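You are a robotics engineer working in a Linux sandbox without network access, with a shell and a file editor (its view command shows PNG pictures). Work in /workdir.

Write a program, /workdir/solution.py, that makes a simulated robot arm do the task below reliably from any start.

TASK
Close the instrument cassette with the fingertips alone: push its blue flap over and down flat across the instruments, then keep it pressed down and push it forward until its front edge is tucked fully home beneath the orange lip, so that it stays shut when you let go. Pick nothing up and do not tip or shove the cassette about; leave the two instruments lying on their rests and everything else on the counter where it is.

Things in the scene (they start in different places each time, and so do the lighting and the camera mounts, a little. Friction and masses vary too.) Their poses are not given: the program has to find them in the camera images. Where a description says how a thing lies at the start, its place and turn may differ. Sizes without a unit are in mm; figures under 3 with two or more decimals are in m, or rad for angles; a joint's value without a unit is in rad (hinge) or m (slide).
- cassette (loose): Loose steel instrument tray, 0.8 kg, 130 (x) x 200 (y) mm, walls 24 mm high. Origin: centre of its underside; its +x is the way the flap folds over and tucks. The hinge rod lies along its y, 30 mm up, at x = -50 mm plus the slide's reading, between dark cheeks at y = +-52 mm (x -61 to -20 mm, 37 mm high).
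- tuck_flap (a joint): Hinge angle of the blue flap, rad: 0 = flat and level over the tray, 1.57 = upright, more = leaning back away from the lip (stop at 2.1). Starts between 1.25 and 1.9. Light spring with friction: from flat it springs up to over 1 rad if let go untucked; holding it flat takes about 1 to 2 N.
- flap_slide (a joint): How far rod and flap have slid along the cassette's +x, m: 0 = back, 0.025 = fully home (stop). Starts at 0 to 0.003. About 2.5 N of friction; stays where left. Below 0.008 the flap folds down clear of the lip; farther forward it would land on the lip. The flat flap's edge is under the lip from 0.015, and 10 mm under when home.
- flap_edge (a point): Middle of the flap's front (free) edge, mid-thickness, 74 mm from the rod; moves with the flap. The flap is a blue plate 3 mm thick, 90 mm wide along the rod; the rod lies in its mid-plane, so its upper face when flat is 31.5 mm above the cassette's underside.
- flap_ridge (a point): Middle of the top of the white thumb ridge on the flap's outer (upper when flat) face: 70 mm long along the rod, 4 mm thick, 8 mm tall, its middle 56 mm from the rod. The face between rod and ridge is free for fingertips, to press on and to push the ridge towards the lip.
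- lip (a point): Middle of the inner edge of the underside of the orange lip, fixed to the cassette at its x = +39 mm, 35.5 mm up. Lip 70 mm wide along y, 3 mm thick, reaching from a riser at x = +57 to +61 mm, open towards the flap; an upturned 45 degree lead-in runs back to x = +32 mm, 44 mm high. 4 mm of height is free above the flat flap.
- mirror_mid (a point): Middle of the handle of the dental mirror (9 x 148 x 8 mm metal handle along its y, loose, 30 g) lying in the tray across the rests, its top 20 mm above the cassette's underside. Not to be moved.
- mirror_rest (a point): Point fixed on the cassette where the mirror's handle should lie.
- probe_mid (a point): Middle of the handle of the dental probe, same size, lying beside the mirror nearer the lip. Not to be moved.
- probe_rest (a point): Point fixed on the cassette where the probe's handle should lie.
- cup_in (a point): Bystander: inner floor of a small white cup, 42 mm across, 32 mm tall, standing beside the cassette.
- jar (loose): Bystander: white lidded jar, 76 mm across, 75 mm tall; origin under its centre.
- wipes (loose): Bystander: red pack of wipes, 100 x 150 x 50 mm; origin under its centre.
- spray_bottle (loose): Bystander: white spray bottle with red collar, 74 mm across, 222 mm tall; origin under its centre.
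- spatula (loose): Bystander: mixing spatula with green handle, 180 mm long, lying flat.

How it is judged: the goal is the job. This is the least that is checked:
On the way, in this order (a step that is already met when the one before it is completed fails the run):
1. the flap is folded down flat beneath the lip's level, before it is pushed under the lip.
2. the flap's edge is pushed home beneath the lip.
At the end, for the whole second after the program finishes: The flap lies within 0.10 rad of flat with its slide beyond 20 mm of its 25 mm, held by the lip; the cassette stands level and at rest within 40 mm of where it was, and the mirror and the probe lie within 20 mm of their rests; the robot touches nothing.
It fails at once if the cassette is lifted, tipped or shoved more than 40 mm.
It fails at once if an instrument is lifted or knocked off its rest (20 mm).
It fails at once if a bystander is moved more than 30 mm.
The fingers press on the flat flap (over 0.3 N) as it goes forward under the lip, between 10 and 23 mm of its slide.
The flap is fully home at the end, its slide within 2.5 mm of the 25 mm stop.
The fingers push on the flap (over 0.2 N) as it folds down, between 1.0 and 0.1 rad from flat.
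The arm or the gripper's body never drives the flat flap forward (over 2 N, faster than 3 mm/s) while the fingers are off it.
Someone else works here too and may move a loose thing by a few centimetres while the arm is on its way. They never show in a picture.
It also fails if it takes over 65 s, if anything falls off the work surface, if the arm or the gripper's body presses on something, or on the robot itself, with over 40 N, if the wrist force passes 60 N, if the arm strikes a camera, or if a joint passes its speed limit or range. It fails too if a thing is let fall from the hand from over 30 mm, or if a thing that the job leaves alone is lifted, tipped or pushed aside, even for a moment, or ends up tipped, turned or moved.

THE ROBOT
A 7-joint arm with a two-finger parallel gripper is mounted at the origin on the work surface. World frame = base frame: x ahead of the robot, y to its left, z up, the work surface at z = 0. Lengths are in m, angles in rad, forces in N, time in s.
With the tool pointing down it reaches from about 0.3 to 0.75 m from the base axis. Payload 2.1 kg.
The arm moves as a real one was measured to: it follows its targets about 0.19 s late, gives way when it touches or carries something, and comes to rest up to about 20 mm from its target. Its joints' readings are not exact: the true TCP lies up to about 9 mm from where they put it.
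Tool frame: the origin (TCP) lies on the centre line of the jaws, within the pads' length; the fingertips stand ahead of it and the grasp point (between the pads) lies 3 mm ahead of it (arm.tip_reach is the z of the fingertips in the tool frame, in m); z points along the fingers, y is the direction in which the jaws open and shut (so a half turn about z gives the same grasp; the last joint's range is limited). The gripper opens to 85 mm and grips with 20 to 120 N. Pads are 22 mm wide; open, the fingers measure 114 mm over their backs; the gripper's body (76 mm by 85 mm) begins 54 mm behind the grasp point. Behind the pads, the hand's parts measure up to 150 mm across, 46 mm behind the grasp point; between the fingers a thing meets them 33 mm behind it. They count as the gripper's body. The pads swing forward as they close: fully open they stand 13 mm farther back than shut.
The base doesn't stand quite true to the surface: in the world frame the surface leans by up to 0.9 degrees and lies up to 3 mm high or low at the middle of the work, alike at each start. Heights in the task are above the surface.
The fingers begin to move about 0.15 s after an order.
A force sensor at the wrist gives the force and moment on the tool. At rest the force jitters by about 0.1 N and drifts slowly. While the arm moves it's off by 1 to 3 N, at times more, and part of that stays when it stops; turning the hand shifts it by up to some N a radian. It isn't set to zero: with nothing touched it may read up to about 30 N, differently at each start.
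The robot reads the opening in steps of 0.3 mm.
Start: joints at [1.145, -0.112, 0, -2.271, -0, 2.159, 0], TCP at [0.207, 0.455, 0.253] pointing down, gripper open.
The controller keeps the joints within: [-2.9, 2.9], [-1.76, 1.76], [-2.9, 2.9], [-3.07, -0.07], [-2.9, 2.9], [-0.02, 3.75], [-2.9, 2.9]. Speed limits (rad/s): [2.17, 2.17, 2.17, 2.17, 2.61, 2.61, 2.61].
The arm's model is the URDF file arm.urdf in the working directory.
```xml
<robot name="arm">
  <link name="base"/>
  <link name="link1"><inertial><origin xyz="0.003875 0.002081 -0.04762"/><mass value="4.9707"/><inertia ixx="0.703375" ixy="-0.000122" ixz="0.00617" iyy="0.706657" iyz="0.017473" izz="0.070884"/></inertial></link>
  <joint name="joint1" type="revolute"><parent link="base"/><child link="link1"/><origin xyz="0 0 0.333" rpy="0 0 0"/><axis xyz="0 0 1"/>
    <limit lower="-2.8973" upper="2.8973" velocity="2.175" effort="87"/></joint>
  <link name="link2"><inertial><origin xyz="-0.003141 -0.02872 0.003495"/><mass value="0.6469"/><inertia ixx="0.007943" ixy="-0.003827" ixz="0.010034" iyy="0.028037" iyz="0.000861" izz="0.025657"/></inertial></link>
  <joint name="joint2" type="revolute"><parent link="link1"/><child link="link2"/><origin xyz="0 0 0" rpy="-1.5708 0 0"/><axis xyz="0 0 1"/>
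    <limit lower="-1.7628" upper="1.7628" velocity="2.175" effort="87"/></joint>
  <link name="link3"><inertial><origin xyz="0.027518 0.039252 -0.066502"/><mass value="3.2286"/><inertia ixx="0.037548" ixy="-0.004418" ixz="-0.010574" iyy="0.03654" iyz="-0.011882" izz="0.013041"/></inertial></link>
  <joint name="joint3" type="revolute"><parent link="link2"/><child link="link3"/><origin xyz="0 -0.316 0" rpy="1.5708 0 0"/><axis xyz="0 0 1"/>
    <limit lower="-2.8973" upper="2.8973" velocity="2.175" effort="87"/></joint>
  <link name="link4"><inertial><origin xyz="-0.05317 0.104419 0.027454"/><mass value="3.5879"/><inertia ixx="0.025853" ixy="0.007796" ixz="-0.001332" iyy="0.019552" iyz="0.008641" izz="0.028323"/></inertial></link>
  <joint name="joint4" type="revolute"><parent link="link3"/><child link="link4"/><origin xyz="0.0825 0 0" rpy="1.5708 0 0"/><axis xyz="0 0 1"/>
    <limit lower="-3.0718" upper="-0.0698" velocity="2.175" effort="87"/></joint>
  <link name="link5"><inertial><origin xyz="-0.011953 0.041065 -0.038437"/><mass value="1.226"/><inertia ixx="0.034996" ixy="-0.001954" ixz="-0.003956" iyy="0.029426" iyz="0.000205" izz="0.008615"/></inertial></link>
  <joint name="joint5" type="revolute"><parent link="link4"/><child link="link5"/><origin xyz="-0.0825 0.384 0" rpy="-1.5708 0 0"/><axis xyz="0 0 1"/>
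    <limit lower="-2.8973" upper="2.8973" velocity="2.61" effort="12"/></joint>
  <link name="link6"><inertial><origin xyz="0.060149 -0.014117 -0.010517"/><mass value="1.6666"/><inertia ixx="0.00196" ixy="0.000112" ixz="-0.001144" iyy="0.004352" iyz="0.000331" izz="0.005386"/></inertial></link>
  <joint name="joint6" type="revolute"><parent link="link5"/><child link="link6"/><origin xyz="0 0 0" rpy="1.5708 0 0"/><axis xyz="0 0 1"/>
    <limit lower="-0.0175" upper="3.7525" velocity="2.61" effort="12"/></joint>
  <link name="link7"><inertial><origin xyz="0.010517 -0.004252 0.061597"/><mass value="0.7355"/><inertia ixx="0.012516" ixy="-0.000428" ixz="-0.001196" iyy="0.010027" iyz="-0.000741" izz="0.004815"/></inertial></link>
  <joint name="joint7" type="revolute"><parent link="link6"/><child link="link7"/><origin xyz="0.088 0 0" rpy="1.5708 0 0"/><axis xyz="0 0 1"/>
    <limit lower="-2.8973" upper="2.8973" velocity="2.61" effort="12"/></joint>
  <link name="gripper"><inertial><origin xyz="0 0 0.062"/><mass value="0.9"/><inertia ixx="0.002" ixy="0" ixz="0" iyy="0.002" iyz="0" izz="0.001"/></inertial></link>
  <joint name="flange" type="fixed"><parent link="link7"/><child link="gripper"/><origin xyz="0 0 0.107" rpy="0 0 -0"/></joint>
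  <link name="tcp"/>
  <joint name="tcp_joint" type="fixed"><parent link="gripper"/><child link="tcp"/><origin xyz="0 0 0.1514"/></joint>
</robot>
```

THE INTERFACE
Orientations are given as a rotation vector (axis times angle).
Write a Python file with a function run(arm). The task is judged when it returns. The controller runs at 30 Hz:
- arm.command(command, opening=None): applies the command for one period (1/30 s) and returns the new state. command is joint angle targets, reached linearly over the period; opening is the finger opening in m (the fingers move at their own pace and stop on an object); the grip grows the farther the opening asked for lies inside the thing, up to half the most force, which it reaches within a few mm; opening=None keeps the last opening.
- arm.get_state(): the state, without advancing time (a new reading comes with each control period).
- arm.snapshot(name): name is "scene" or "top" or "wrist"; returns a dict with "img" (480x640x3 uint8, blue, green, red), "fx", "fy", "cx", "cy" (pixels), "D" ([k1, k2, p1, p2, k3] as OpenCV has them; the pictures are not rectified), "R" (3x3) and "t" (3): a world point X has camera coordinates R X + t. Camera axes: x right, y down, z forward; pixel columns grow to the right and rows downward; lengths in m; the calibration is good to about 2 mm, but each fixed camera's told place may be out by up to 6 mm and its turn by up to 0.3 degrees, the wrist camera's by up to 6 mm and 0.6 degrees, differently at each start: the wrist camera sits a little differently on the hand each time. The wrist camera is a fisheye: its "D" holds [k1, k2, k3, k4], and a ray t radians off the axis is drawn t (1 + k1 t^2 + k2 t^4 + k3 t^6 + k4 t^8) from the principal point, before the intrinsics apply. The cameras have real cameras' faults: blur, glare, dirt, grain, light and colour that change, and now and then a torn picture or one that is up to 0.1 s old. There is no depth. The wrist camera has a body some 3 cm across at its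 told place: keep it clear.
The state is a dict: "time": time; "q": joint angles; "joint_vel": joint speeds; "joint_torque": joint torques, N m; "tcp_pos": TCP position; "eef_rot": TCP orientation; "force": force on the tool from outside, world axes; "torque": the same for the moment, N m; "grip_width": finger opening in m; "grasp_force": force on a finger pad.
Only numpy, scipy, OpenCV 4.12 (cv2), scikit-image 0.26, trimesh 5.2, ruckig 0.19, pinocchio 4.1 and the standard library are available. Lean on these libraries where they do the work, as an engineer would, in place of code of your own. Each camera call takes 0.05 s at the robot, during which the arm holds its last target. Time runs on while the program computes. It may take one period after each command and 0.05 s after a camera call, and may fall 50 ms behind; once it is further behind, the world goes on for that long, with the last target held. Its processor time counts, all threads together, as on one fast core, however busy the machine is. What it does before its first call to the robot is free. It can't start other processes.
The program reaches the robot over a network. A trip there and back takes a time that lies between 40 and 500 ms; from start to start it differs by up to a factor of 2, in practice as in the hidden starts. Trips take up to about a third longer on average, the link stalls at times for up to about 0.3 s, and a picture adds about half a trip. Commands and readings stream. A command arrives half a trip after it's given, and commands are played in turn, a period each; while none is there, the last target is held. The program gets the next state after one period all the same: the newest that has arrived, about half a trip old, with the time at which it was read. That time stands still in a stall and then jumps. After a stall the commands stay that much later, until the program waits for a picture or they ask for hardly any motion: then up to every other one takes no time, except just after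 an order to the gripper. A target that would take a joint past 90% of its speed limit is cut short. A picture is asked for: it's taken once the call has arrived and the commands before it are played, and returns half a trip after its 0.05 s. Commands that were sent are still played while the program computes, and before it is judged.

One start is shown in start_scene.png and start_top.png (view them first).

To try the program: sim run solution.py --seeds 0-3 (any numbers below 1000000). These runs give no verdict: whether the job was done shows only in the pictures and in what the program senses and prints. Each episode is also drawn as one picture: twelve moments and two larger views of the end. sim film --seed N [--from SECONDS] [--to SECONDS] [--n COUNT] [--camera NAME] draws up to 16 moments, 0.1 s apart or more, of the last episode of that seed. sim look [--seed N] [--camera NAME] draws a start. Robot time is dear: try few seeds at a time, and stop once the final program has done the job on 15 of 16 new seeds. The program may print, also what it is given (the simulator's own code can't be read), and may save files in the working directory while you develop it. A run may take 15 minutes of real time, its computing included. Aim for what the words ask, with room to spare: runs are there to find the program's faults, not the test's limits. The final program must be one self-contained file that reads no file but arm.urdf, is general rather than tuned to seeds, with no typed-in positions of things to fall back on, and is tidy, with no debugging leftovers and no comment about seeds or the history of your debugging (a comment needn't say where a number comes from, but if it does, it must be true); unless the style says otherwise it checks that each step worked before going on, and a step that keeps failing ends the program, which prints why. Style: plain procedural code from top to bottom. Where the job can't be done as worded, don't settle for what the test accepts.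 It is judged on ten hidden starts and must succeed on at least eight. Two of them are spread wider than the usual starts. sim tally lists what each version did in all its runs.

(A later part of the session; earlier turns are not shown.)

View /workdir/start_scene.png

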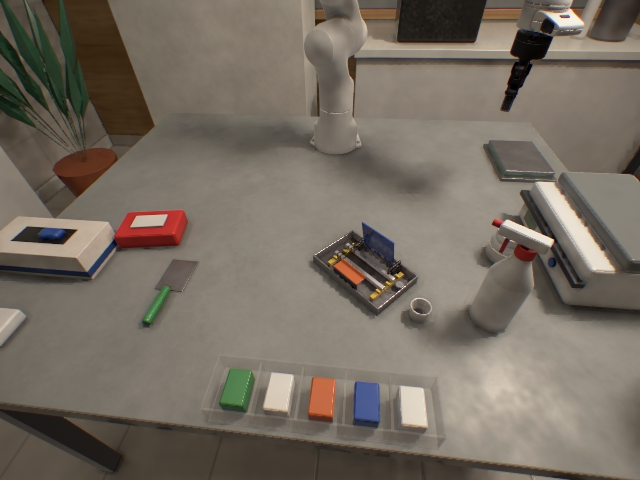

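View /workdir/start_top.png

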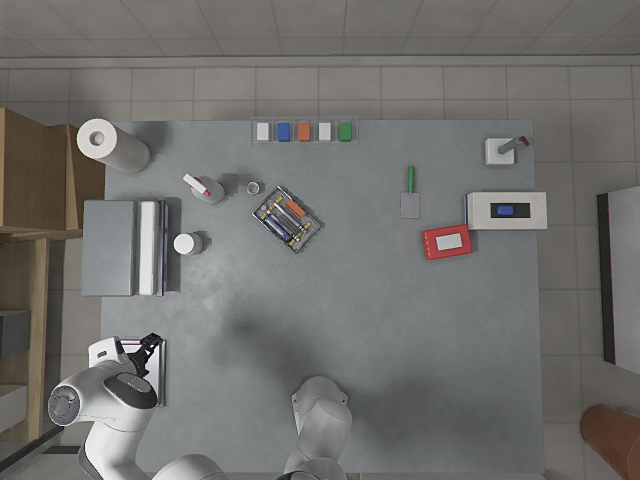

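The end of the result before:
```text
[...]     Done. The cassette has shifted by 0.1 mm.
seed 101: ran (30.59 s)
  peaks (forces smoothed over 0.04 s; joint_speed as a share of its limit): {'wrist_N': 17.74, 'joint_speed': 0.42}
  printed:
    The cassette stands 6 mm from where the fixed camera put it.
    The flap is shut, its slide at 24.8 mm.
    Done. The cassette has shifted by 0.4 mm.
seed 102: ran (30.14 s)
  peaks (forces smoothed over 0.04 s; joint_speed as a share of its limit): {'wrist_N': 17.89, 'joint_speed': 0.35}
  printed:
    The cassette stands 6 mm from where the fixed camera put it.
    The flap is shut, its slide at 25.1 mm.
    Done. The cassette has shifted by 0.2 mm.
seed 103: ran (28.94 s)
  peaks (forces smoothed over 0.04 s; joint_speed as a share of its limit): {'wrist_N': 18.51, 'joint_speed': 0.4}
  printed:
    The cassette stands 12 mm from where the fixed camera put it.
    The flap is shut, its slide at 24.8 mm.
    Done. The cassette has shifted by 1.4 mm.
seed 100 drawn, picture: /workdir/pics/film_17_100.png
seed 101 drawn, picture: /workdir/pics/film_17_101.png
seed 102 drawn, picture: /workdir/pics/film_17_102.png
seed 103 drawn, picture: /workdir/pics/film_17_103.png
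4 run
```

```bash
cd /workdir; sim film --seed 103 --from 9 --to 24 --n 16 --camera wrist; sim film --seed 103 --from 10 --to 14.5 --n 9 --camera scene
```

View /workdir/pics/film_17_103.png

```text
picture: /workdir/pics/part_0_103.png
picture: /workdir/pics/part_1_103.png
```

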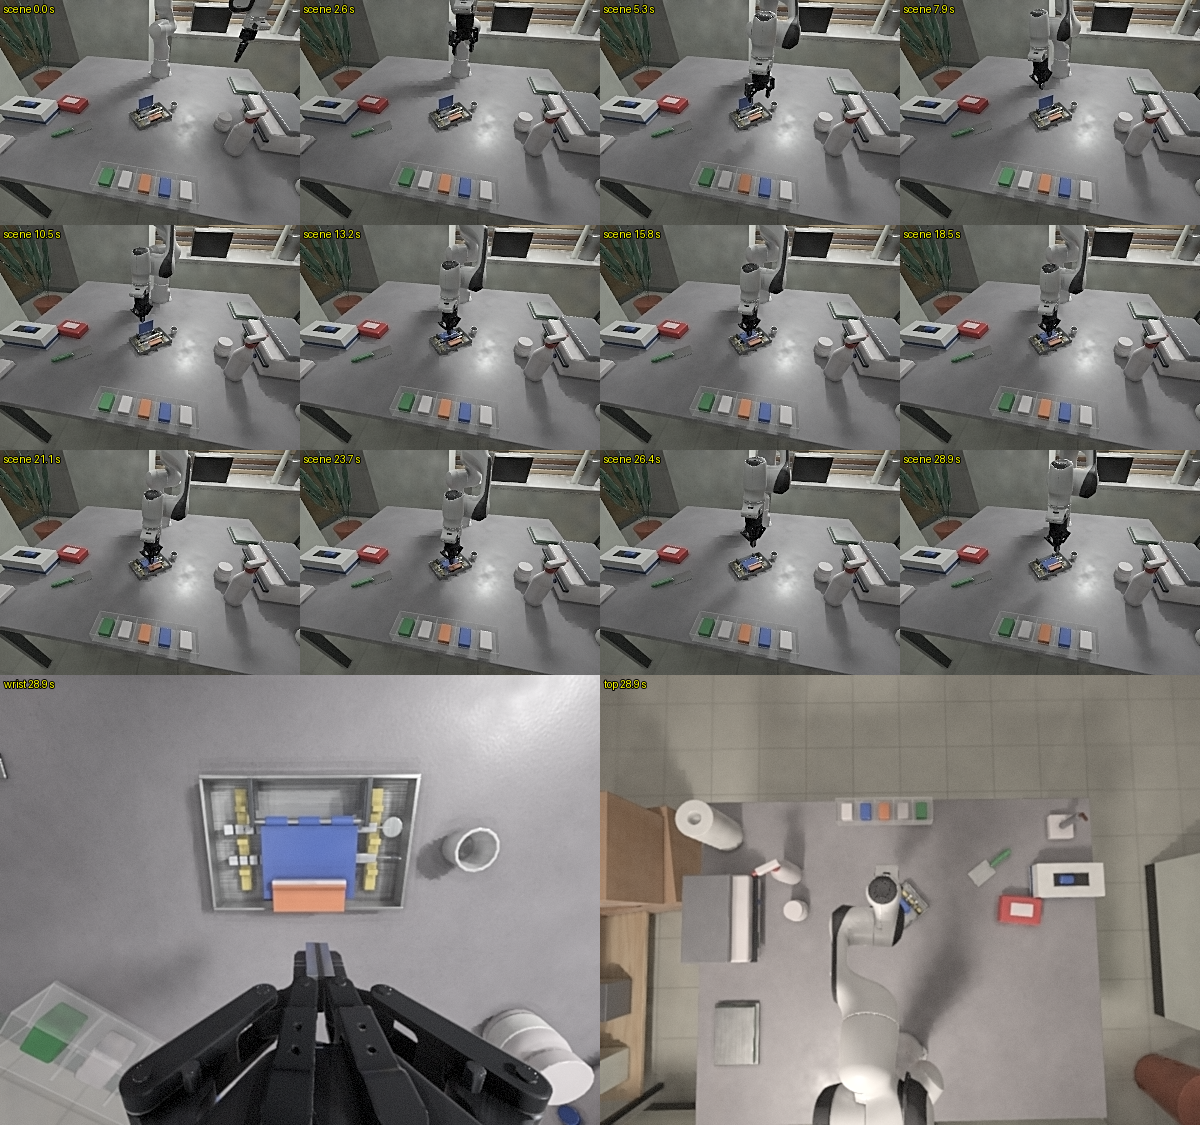

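View /workdir/pics/part_0_103.png

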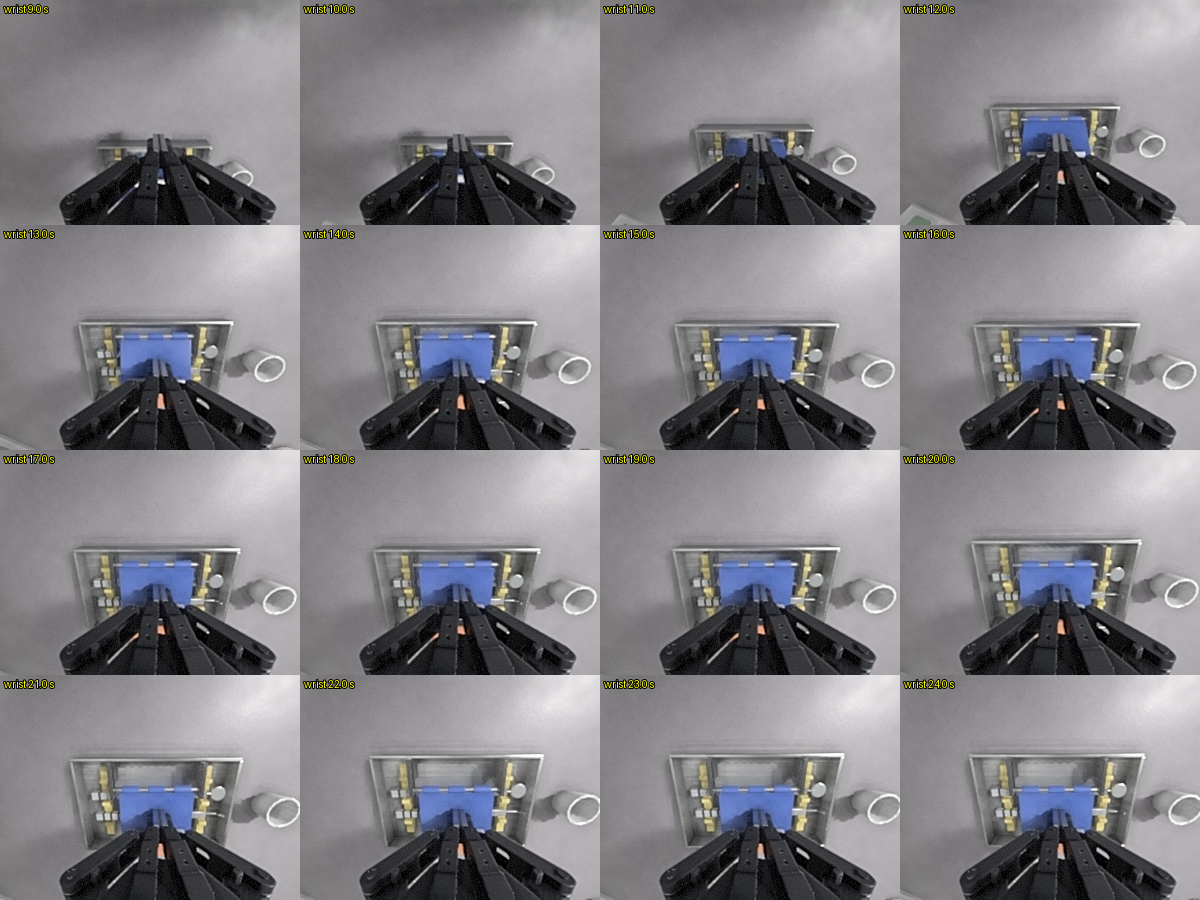

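```bash
cd /workdir; sim run solution.py --seeds 104-109 | grep -v drawn
```

```text
seed 104: ran (30.05 s)
  peaks (forces smoothed over 0.04 s; joint_speed as a share of its limit): {'wrist_N': 18.02, 'joint_speed': 0.42}
  printed:
    The cassette stands 12 mm from where the fixed camera put it.
    The flap is shut, its slide at 24.9 mm.
    Done. The cassette has shifted by 0.2 mm.
seed 105: ran (30.45 s, 0.06 s of it while the program computed)
  peaks (forces smoothed over 0.04 s; joint_speed as a share of its limit): {'wrist_N': 18.08, 'joint_speed': 0.37}
  printed:
    The cassette stands 5 mm from where the fixed camera put it.
    The pads could not be made out: relying on the wrist camera's told place.
    The flap is shut, its slide at 25.1 mm.
    Done. The cassette has shifted by 0.2 mm.
seed 106: ran (30.75 s, 0.05 s of it while the program computed)
  peaks (forces smoothed over 0.04 s; joint_speed as a share of its limit): {'wrist_N': 18.05, 'joint_speed': 0.42}
  printed:
    The cassette stands 5 mm from where the fixed camera put it.
    The flap is shut, its slide at 24.8 mm.
    Done. The cassette has shifted by 0.3 mm.
seed 107: ran (30.43 s)
  peaks (forces smoothed over 0.04 s; joint_speed as a share of its limit): {'wrist_N': 17.86, 'joint_speed': 0.43}
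  printed:
    The cassette stands 4 mm from where the fixed camera put it.
    The flap is shut, its slide at 24.7 mm.
    Done. The cassette has shifted by 0.3 mm.
seed 108: ran (30.42 s)
  peaks (forces smoothed over 0.04 s; joint_speed as a share of its limit): {'wrist_N': 17.93, 'joint_speed': 0.39}
  printed:
    The cassette stands 4 mm from where the fixed camera put it.
    The flap is shut, its slide at 24.9 mm.
    Done. The cassette has shifted by 0.2 mm.
seed 109: ran (30.49 s, 0.07 s of it while the program computed)
  peaks (forces smoothed over 0.04 s; joint_speed as a share of its limit): {'wrist_N': 17.52, 'joint_speed': 0.37}
  printed:
    The cassette stands 7 mm from where the fixed camera put it.
    The flap is shut, its slide at 24.9 mm.
    Done. The cassette has shifted by 0.2 mm.
6 run
```

```bash
cd /workdir; sim run solution.py --seeds 110-115 | grep -v drawn; sim film --seed 105 --from 5 --to 5.5 --n 2 --camera wrist
```

```text
seed 110: ran (29.98 s)
  peaks (forces smoothed over 0.04 s; joint_speed as a share of its limit): {'wrist_N': 17.8, 'joint_speed': 0.43}
  printed:
    The cassette stands 13 mm from where the fixed camera put it.
    The flap is shut, its slide at 24.8 mm.
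    Done. The cassette has shifted by 0.3 mm.
seed 111: ran (30.9 s)
  peaks (forces smoothed over 0.04 s; joint_speed as a share of its limit): {'wrist_N': 17.64, 'joint_speed': 0.41}
  printed:
    The cassette stands 4 mm from where the fixed camera put it.
    The flap is shut, its slide at 24.7 mm.
    Done. The cassette has shifted by 0.6 mm.
seed 112: ran (29.96 s)
  peaks (forces smoothed over 0.04 s; joint_speed as a share of its limit): {'wrist_N': 18.09, 'joint_speed': 0.42}
  printed:
    The cassette stands 14 mm from where the fixed camera put it.
    The flap is shut, its slide at 25.0 mm.
    Done. The cassette has shifted by 0.4 mm.
seed 113: ran (29.77 s)
  peaks (forces smoothed over 0.04 s; joint_speed as a share of its limit): {'wrist_N': 17.7, 'joint_speed': 0.35}
  printed:
    The cassette stands 5 mm from where the fixed camera put it.
    The flap is shut, its slide at 24.9 mm.
    Done. The cassette has shifted by 0.2 mm.
seed 114: ran (30.92 s)
  peaks (forces smoothed over 0.04 s; joint_speed as a share of its limit): {'wrist_N': 18.39, 'joint_speed': 0.56}
  printed:
    The cassette stands 8 mm from where the fixed camera put it.
    The flap is shut, its slide at 24.8 mm.
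    Done. The cassette has shifted by 0.2 mm.
seed 115: ran (30.51 s, 0.05 s of it while the program computed)
  peaks (forces smoothed over 0.04 s; joint_speed as a share of its limit): {'wrist_N': 17.71, 'joint_speed': 0.39}
  printed:
    The cassette stands 7 mm from where the fixed camera put it.
    The flap is shut, its slide at 25.0 mm.
    Done. The cassette has shifted by 0.9 mm.
6 run
picture: /workdir/pics/part_2_105.png
```

```bash
cd /workdir; python - <<'E'
import cv2,numpy as np,glob
o=[];sc=[]
for s in range(100,116):
    im=cv2.imread(glob.glob(f'pics/film_*_{s}.png')[0])
    a=im[725:975,130:530].copy(); cv2.putText(a,str(s),(5,20),0,.7,(0,0,255),2); o.append(a)
    sc.append(np.hstack([im[45:205,30:300],im[495:655,930:1200]]))
cv2.imwrite('m.png',np.vstack([np.hstack(o[k:k+4]) for k in range(0,16,4)]))
cv2.imwrite('m2.png',np.vstack([np.hstack(sc[k:k+4]) for k in range(0,16,4)]))
E
sim tally; cat solution.py | sed -n 1,70p; awk 'length>110' solution.py
```

View /workdir/m.png

View /workdir/m2.png

View /workdir/pics/part_2_105.png

```text
version 1, p0.py: 1 runs, on seeds 0; peak wrist force 0 N, highest fall 0 mm, largest shift of a thing to be left alone 0 mm
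version 2, p1.py: 3 runs, on seeds 0-2; peak wrist force 2 N, highest fall 0 mm, largest shift of a thing to be left alone 0 mm
version 3, dev.py: 2 runs, on seeds 0-1; peak wrist force 9 N, highest fall 0 mm, largest shift of a thing to be left alone 17 mm
version 4, dev.py: 3 runs, on seeds 1,3,18; peak wrist force 18 N, highest fall 0 mm, largest shift of a thing to be left alone 0 mm
version 5, dev1.py: 1 runs, on seeds 6; peak wrist force 18 N, highest fall 0 mm, largest shift of a thing to be left alone 3 mm
version 6, dev2.py: 1 runs, on seeds 22; peak wrist force 18 N, highest fall 0 mm, largest shift of a thing to be left alone 10 mm
version 7, dev1.py: 1 runs, on seeds 0; peak wrist force 18 N, highest fall 0 mm, largest shift of a thing to be left alone 0 mm
version 8, dev2.py: 1 runs, on seeds 22; peak wrist force 18 N, highest fall 0 mm, largest shift of a thing to be left alone 0 mm
version 9, solution.py as it stands: 16 runs, on seeds 100-115; peak wrist force 18 N, highest fall 0 mm, largest shift of a thing to be left alone 1 mm
"""Close the instrument cassette with the shut fingertips.

The top camera finds the cassette and the wrist camera measures it. The fingertips go down behind
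the flap, fold it over along an arc, press it flat and draw it forward to its stop. The press is
firm, because it is what keeps the cassette from sliding on the counter. A last look from above
confirms that the flap is home.

A pose is [x, y, z, yaw] of the cassette in the world. Units: m, rad, N and s unless noted.
"""
import cv2
import numpy as np
import pinocchio as pin
from scipy.ndimage import map_coordinates
from scipy.optimize import least_squares

MM = 1e-3
DT = 1 / 30

# The job, in the cassette's frame.
ROD = np.array([-50, 0, 30]) * MM
FLAP_TOP = 31.5 * MM
SLIDE_HOME = 25 * MM
SLIDE_GOOD = 23.5 * MM
PAD_HALF = 11 * MM
CLEAR_HEIGHT = 135 * MM          # fingertips pass over the upright flap
LOOK_X = 52 * MM                 # fingertips ahead of the lip: the wrist camera sees the whole tray
BEHIND_X = -105 * MM             # fingertips behind the flap at its farthest lean
FOLD_HEIGHT = 70 * MM            # below the thumb ridge of the standing flap
PRESS_RADIUS = 44 * MM           # from the rod to the fingertips' front edge, short of the ridge
TOUCH_FORCE = 5.0
PRESS_FORCE = 16.0
SLIDE_FORCE = 3.0                # allowed for the slide's friction where it has not been felt
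MAX_REACH = 0.765
TRAVEL_HEIGHT = 0.30             # above the tallest bystander
LAST_FOLD_TIME = 35.0            # latest starts that still finish within the time limit
LAST_PUSH_TIME = 43.0

# Outlines for the pictures, as (from, to, outward direction) with the ends in mm.
# The lip and the yellow rests, in the cassette's frame:
CASSETTE_EDGES = [((32, -31, 44), (32, 31, 44), (-1, 0, 0)),
                  ((61, -31, 38.5), (61, 31, 38.5), (1, 0, 0))]
# The flap's blue parts, from the rod:
FLAP_EDGES = [((54, -30, 1.5), (54, 30, 1.5), (1, 0, 0)),
              ((-4, -7, 0), (-4, 7, 0), (-1, 0, 0))]
# The open pads, in the tool frame:
PAD_EDGES = []
for side in (-1, 1):
    CASSETTE_EDGES += [((43, 35 * side, 38.5), (58, 35 * side, 38.5), (0, side, 0)),
                       ((-52, 71 * side, 12), (-43, 71 * side, 12), (0, side, 0)),
                       ((35, 71 * side, 12), (44, 71 * side, 12), (0, side, 0)),
                       ((-54, 64 * side, 12), (-54, 69 * side, 12), (-1, 0, 0)),
                       ((46, 63 * side, 12), (46, 69 * side, 12), (1, 0, 0))]
    FLAP_EDGES += [((-4, 23 * side, 0), (-4, 37 * side, 0), (-1, 0, 0)),
                   ((12, 45 * side, 1.5), (66, 45 * side, 1.5), (0, side, 0)),
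                   ((74, 39 * side, 1.5), (74, 43 * side, 1.5), (1, 0, 0))]
    PAD_EDGES += [((-10, 44.2 * side, 9), (-10, 48 * side, 9), (0, 0, 1)),
                  ((-7, 42.7 * side, 9), (7, 42.7 * side, 9), (0, -side, 0)),
                  ((10, 42.7 * side, 6), (10, 42.7 * side, -10), (0, -side, 0))]

# How the arm gives way, estimated from its joint errors and torques at rest.
FLANGE_STIFFNESS = np.diag([400., 400, 400, 14, 14, 14])
JOINT_STIFFNESS = np.diag([40., 30, 50, 25, 35, 25, 10])
JOINT_FRICTION = np.array([0.65, 0.8, 0.7, 0.9, 0.65, 0.75, 0.4])
JOINT_BIAS = np.array([0, -1.5, 0, 0.5, 0, 0.1, 0.1])

MODEL = pin.buildModelFromUrdf("arm.urdf")
DATA = MODEL.createData()
TCP = MODEL.getFrameId("tcp")
FLANGE = MODEL.getFrameId("gripper")

        print("The flap is open." if slide is None else f"The flap is shut, its slide at {slide / MM:.1f} mm.")
```

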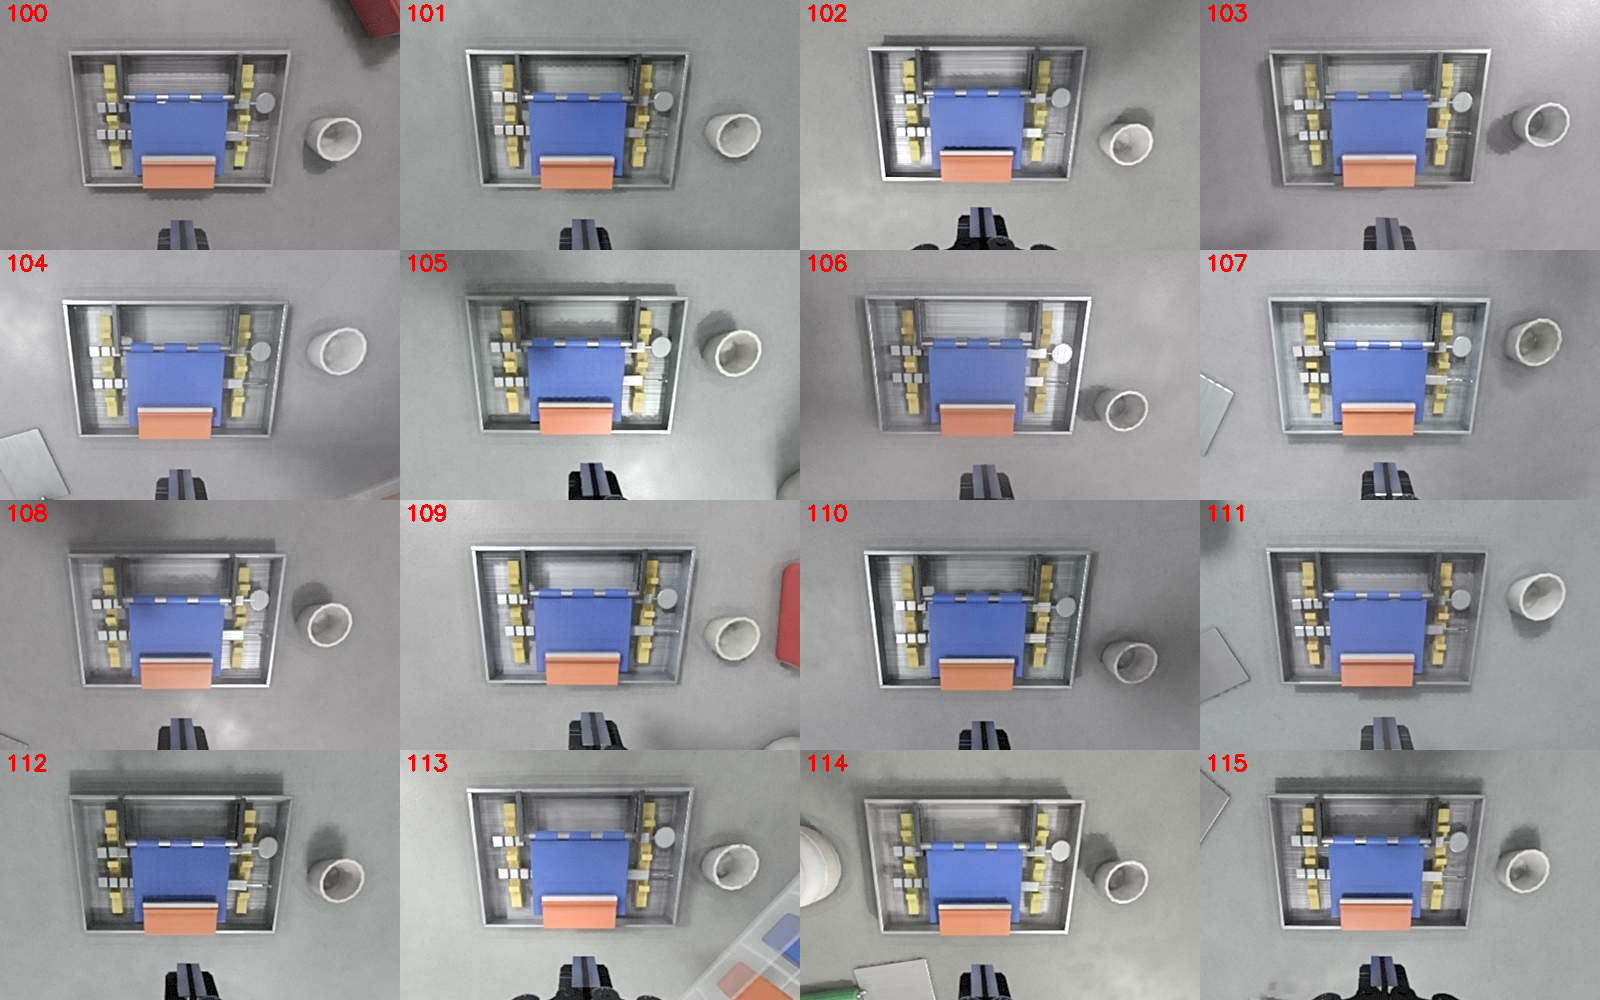

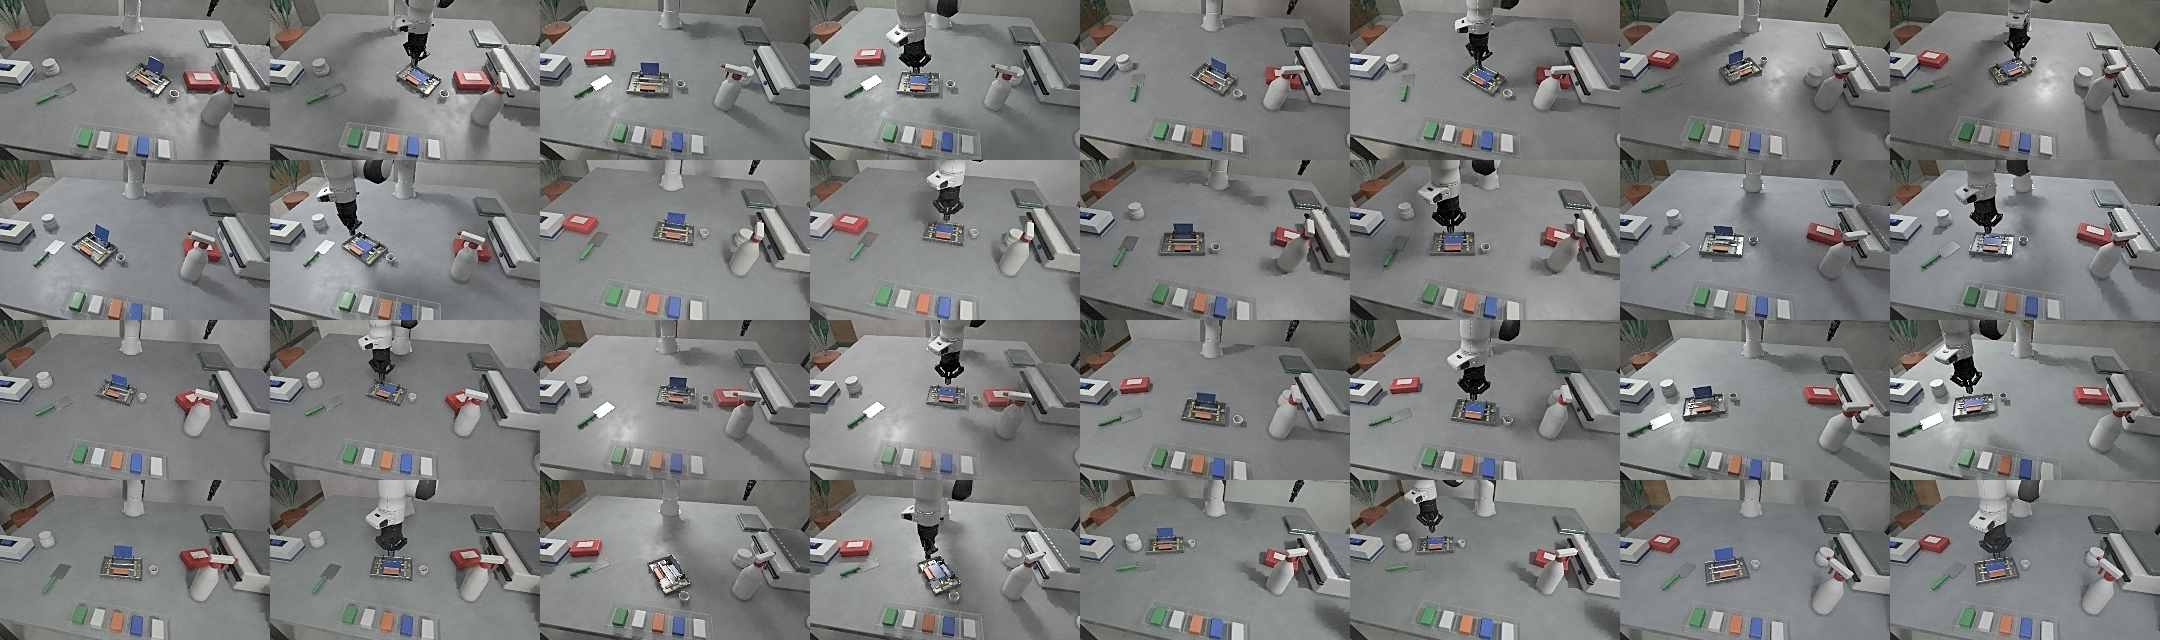

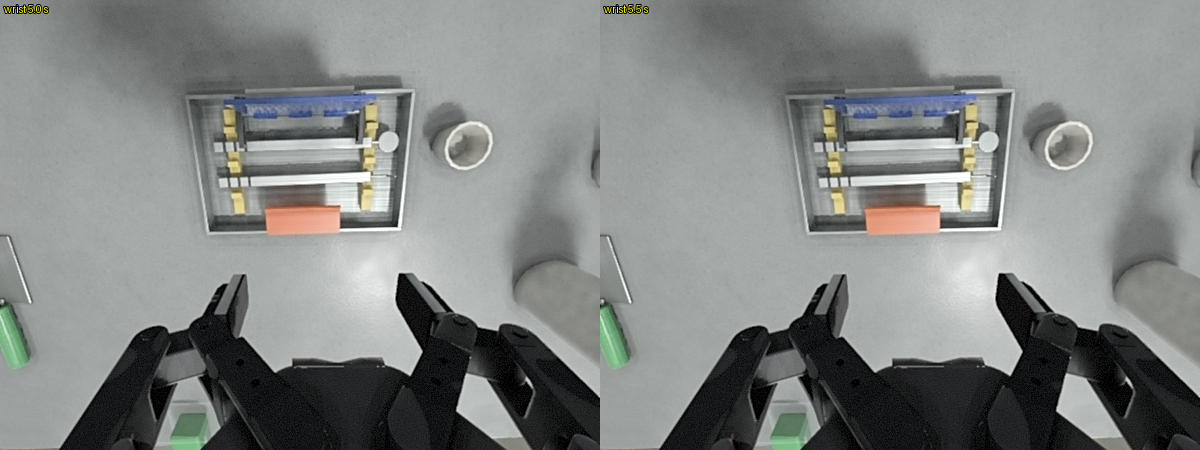

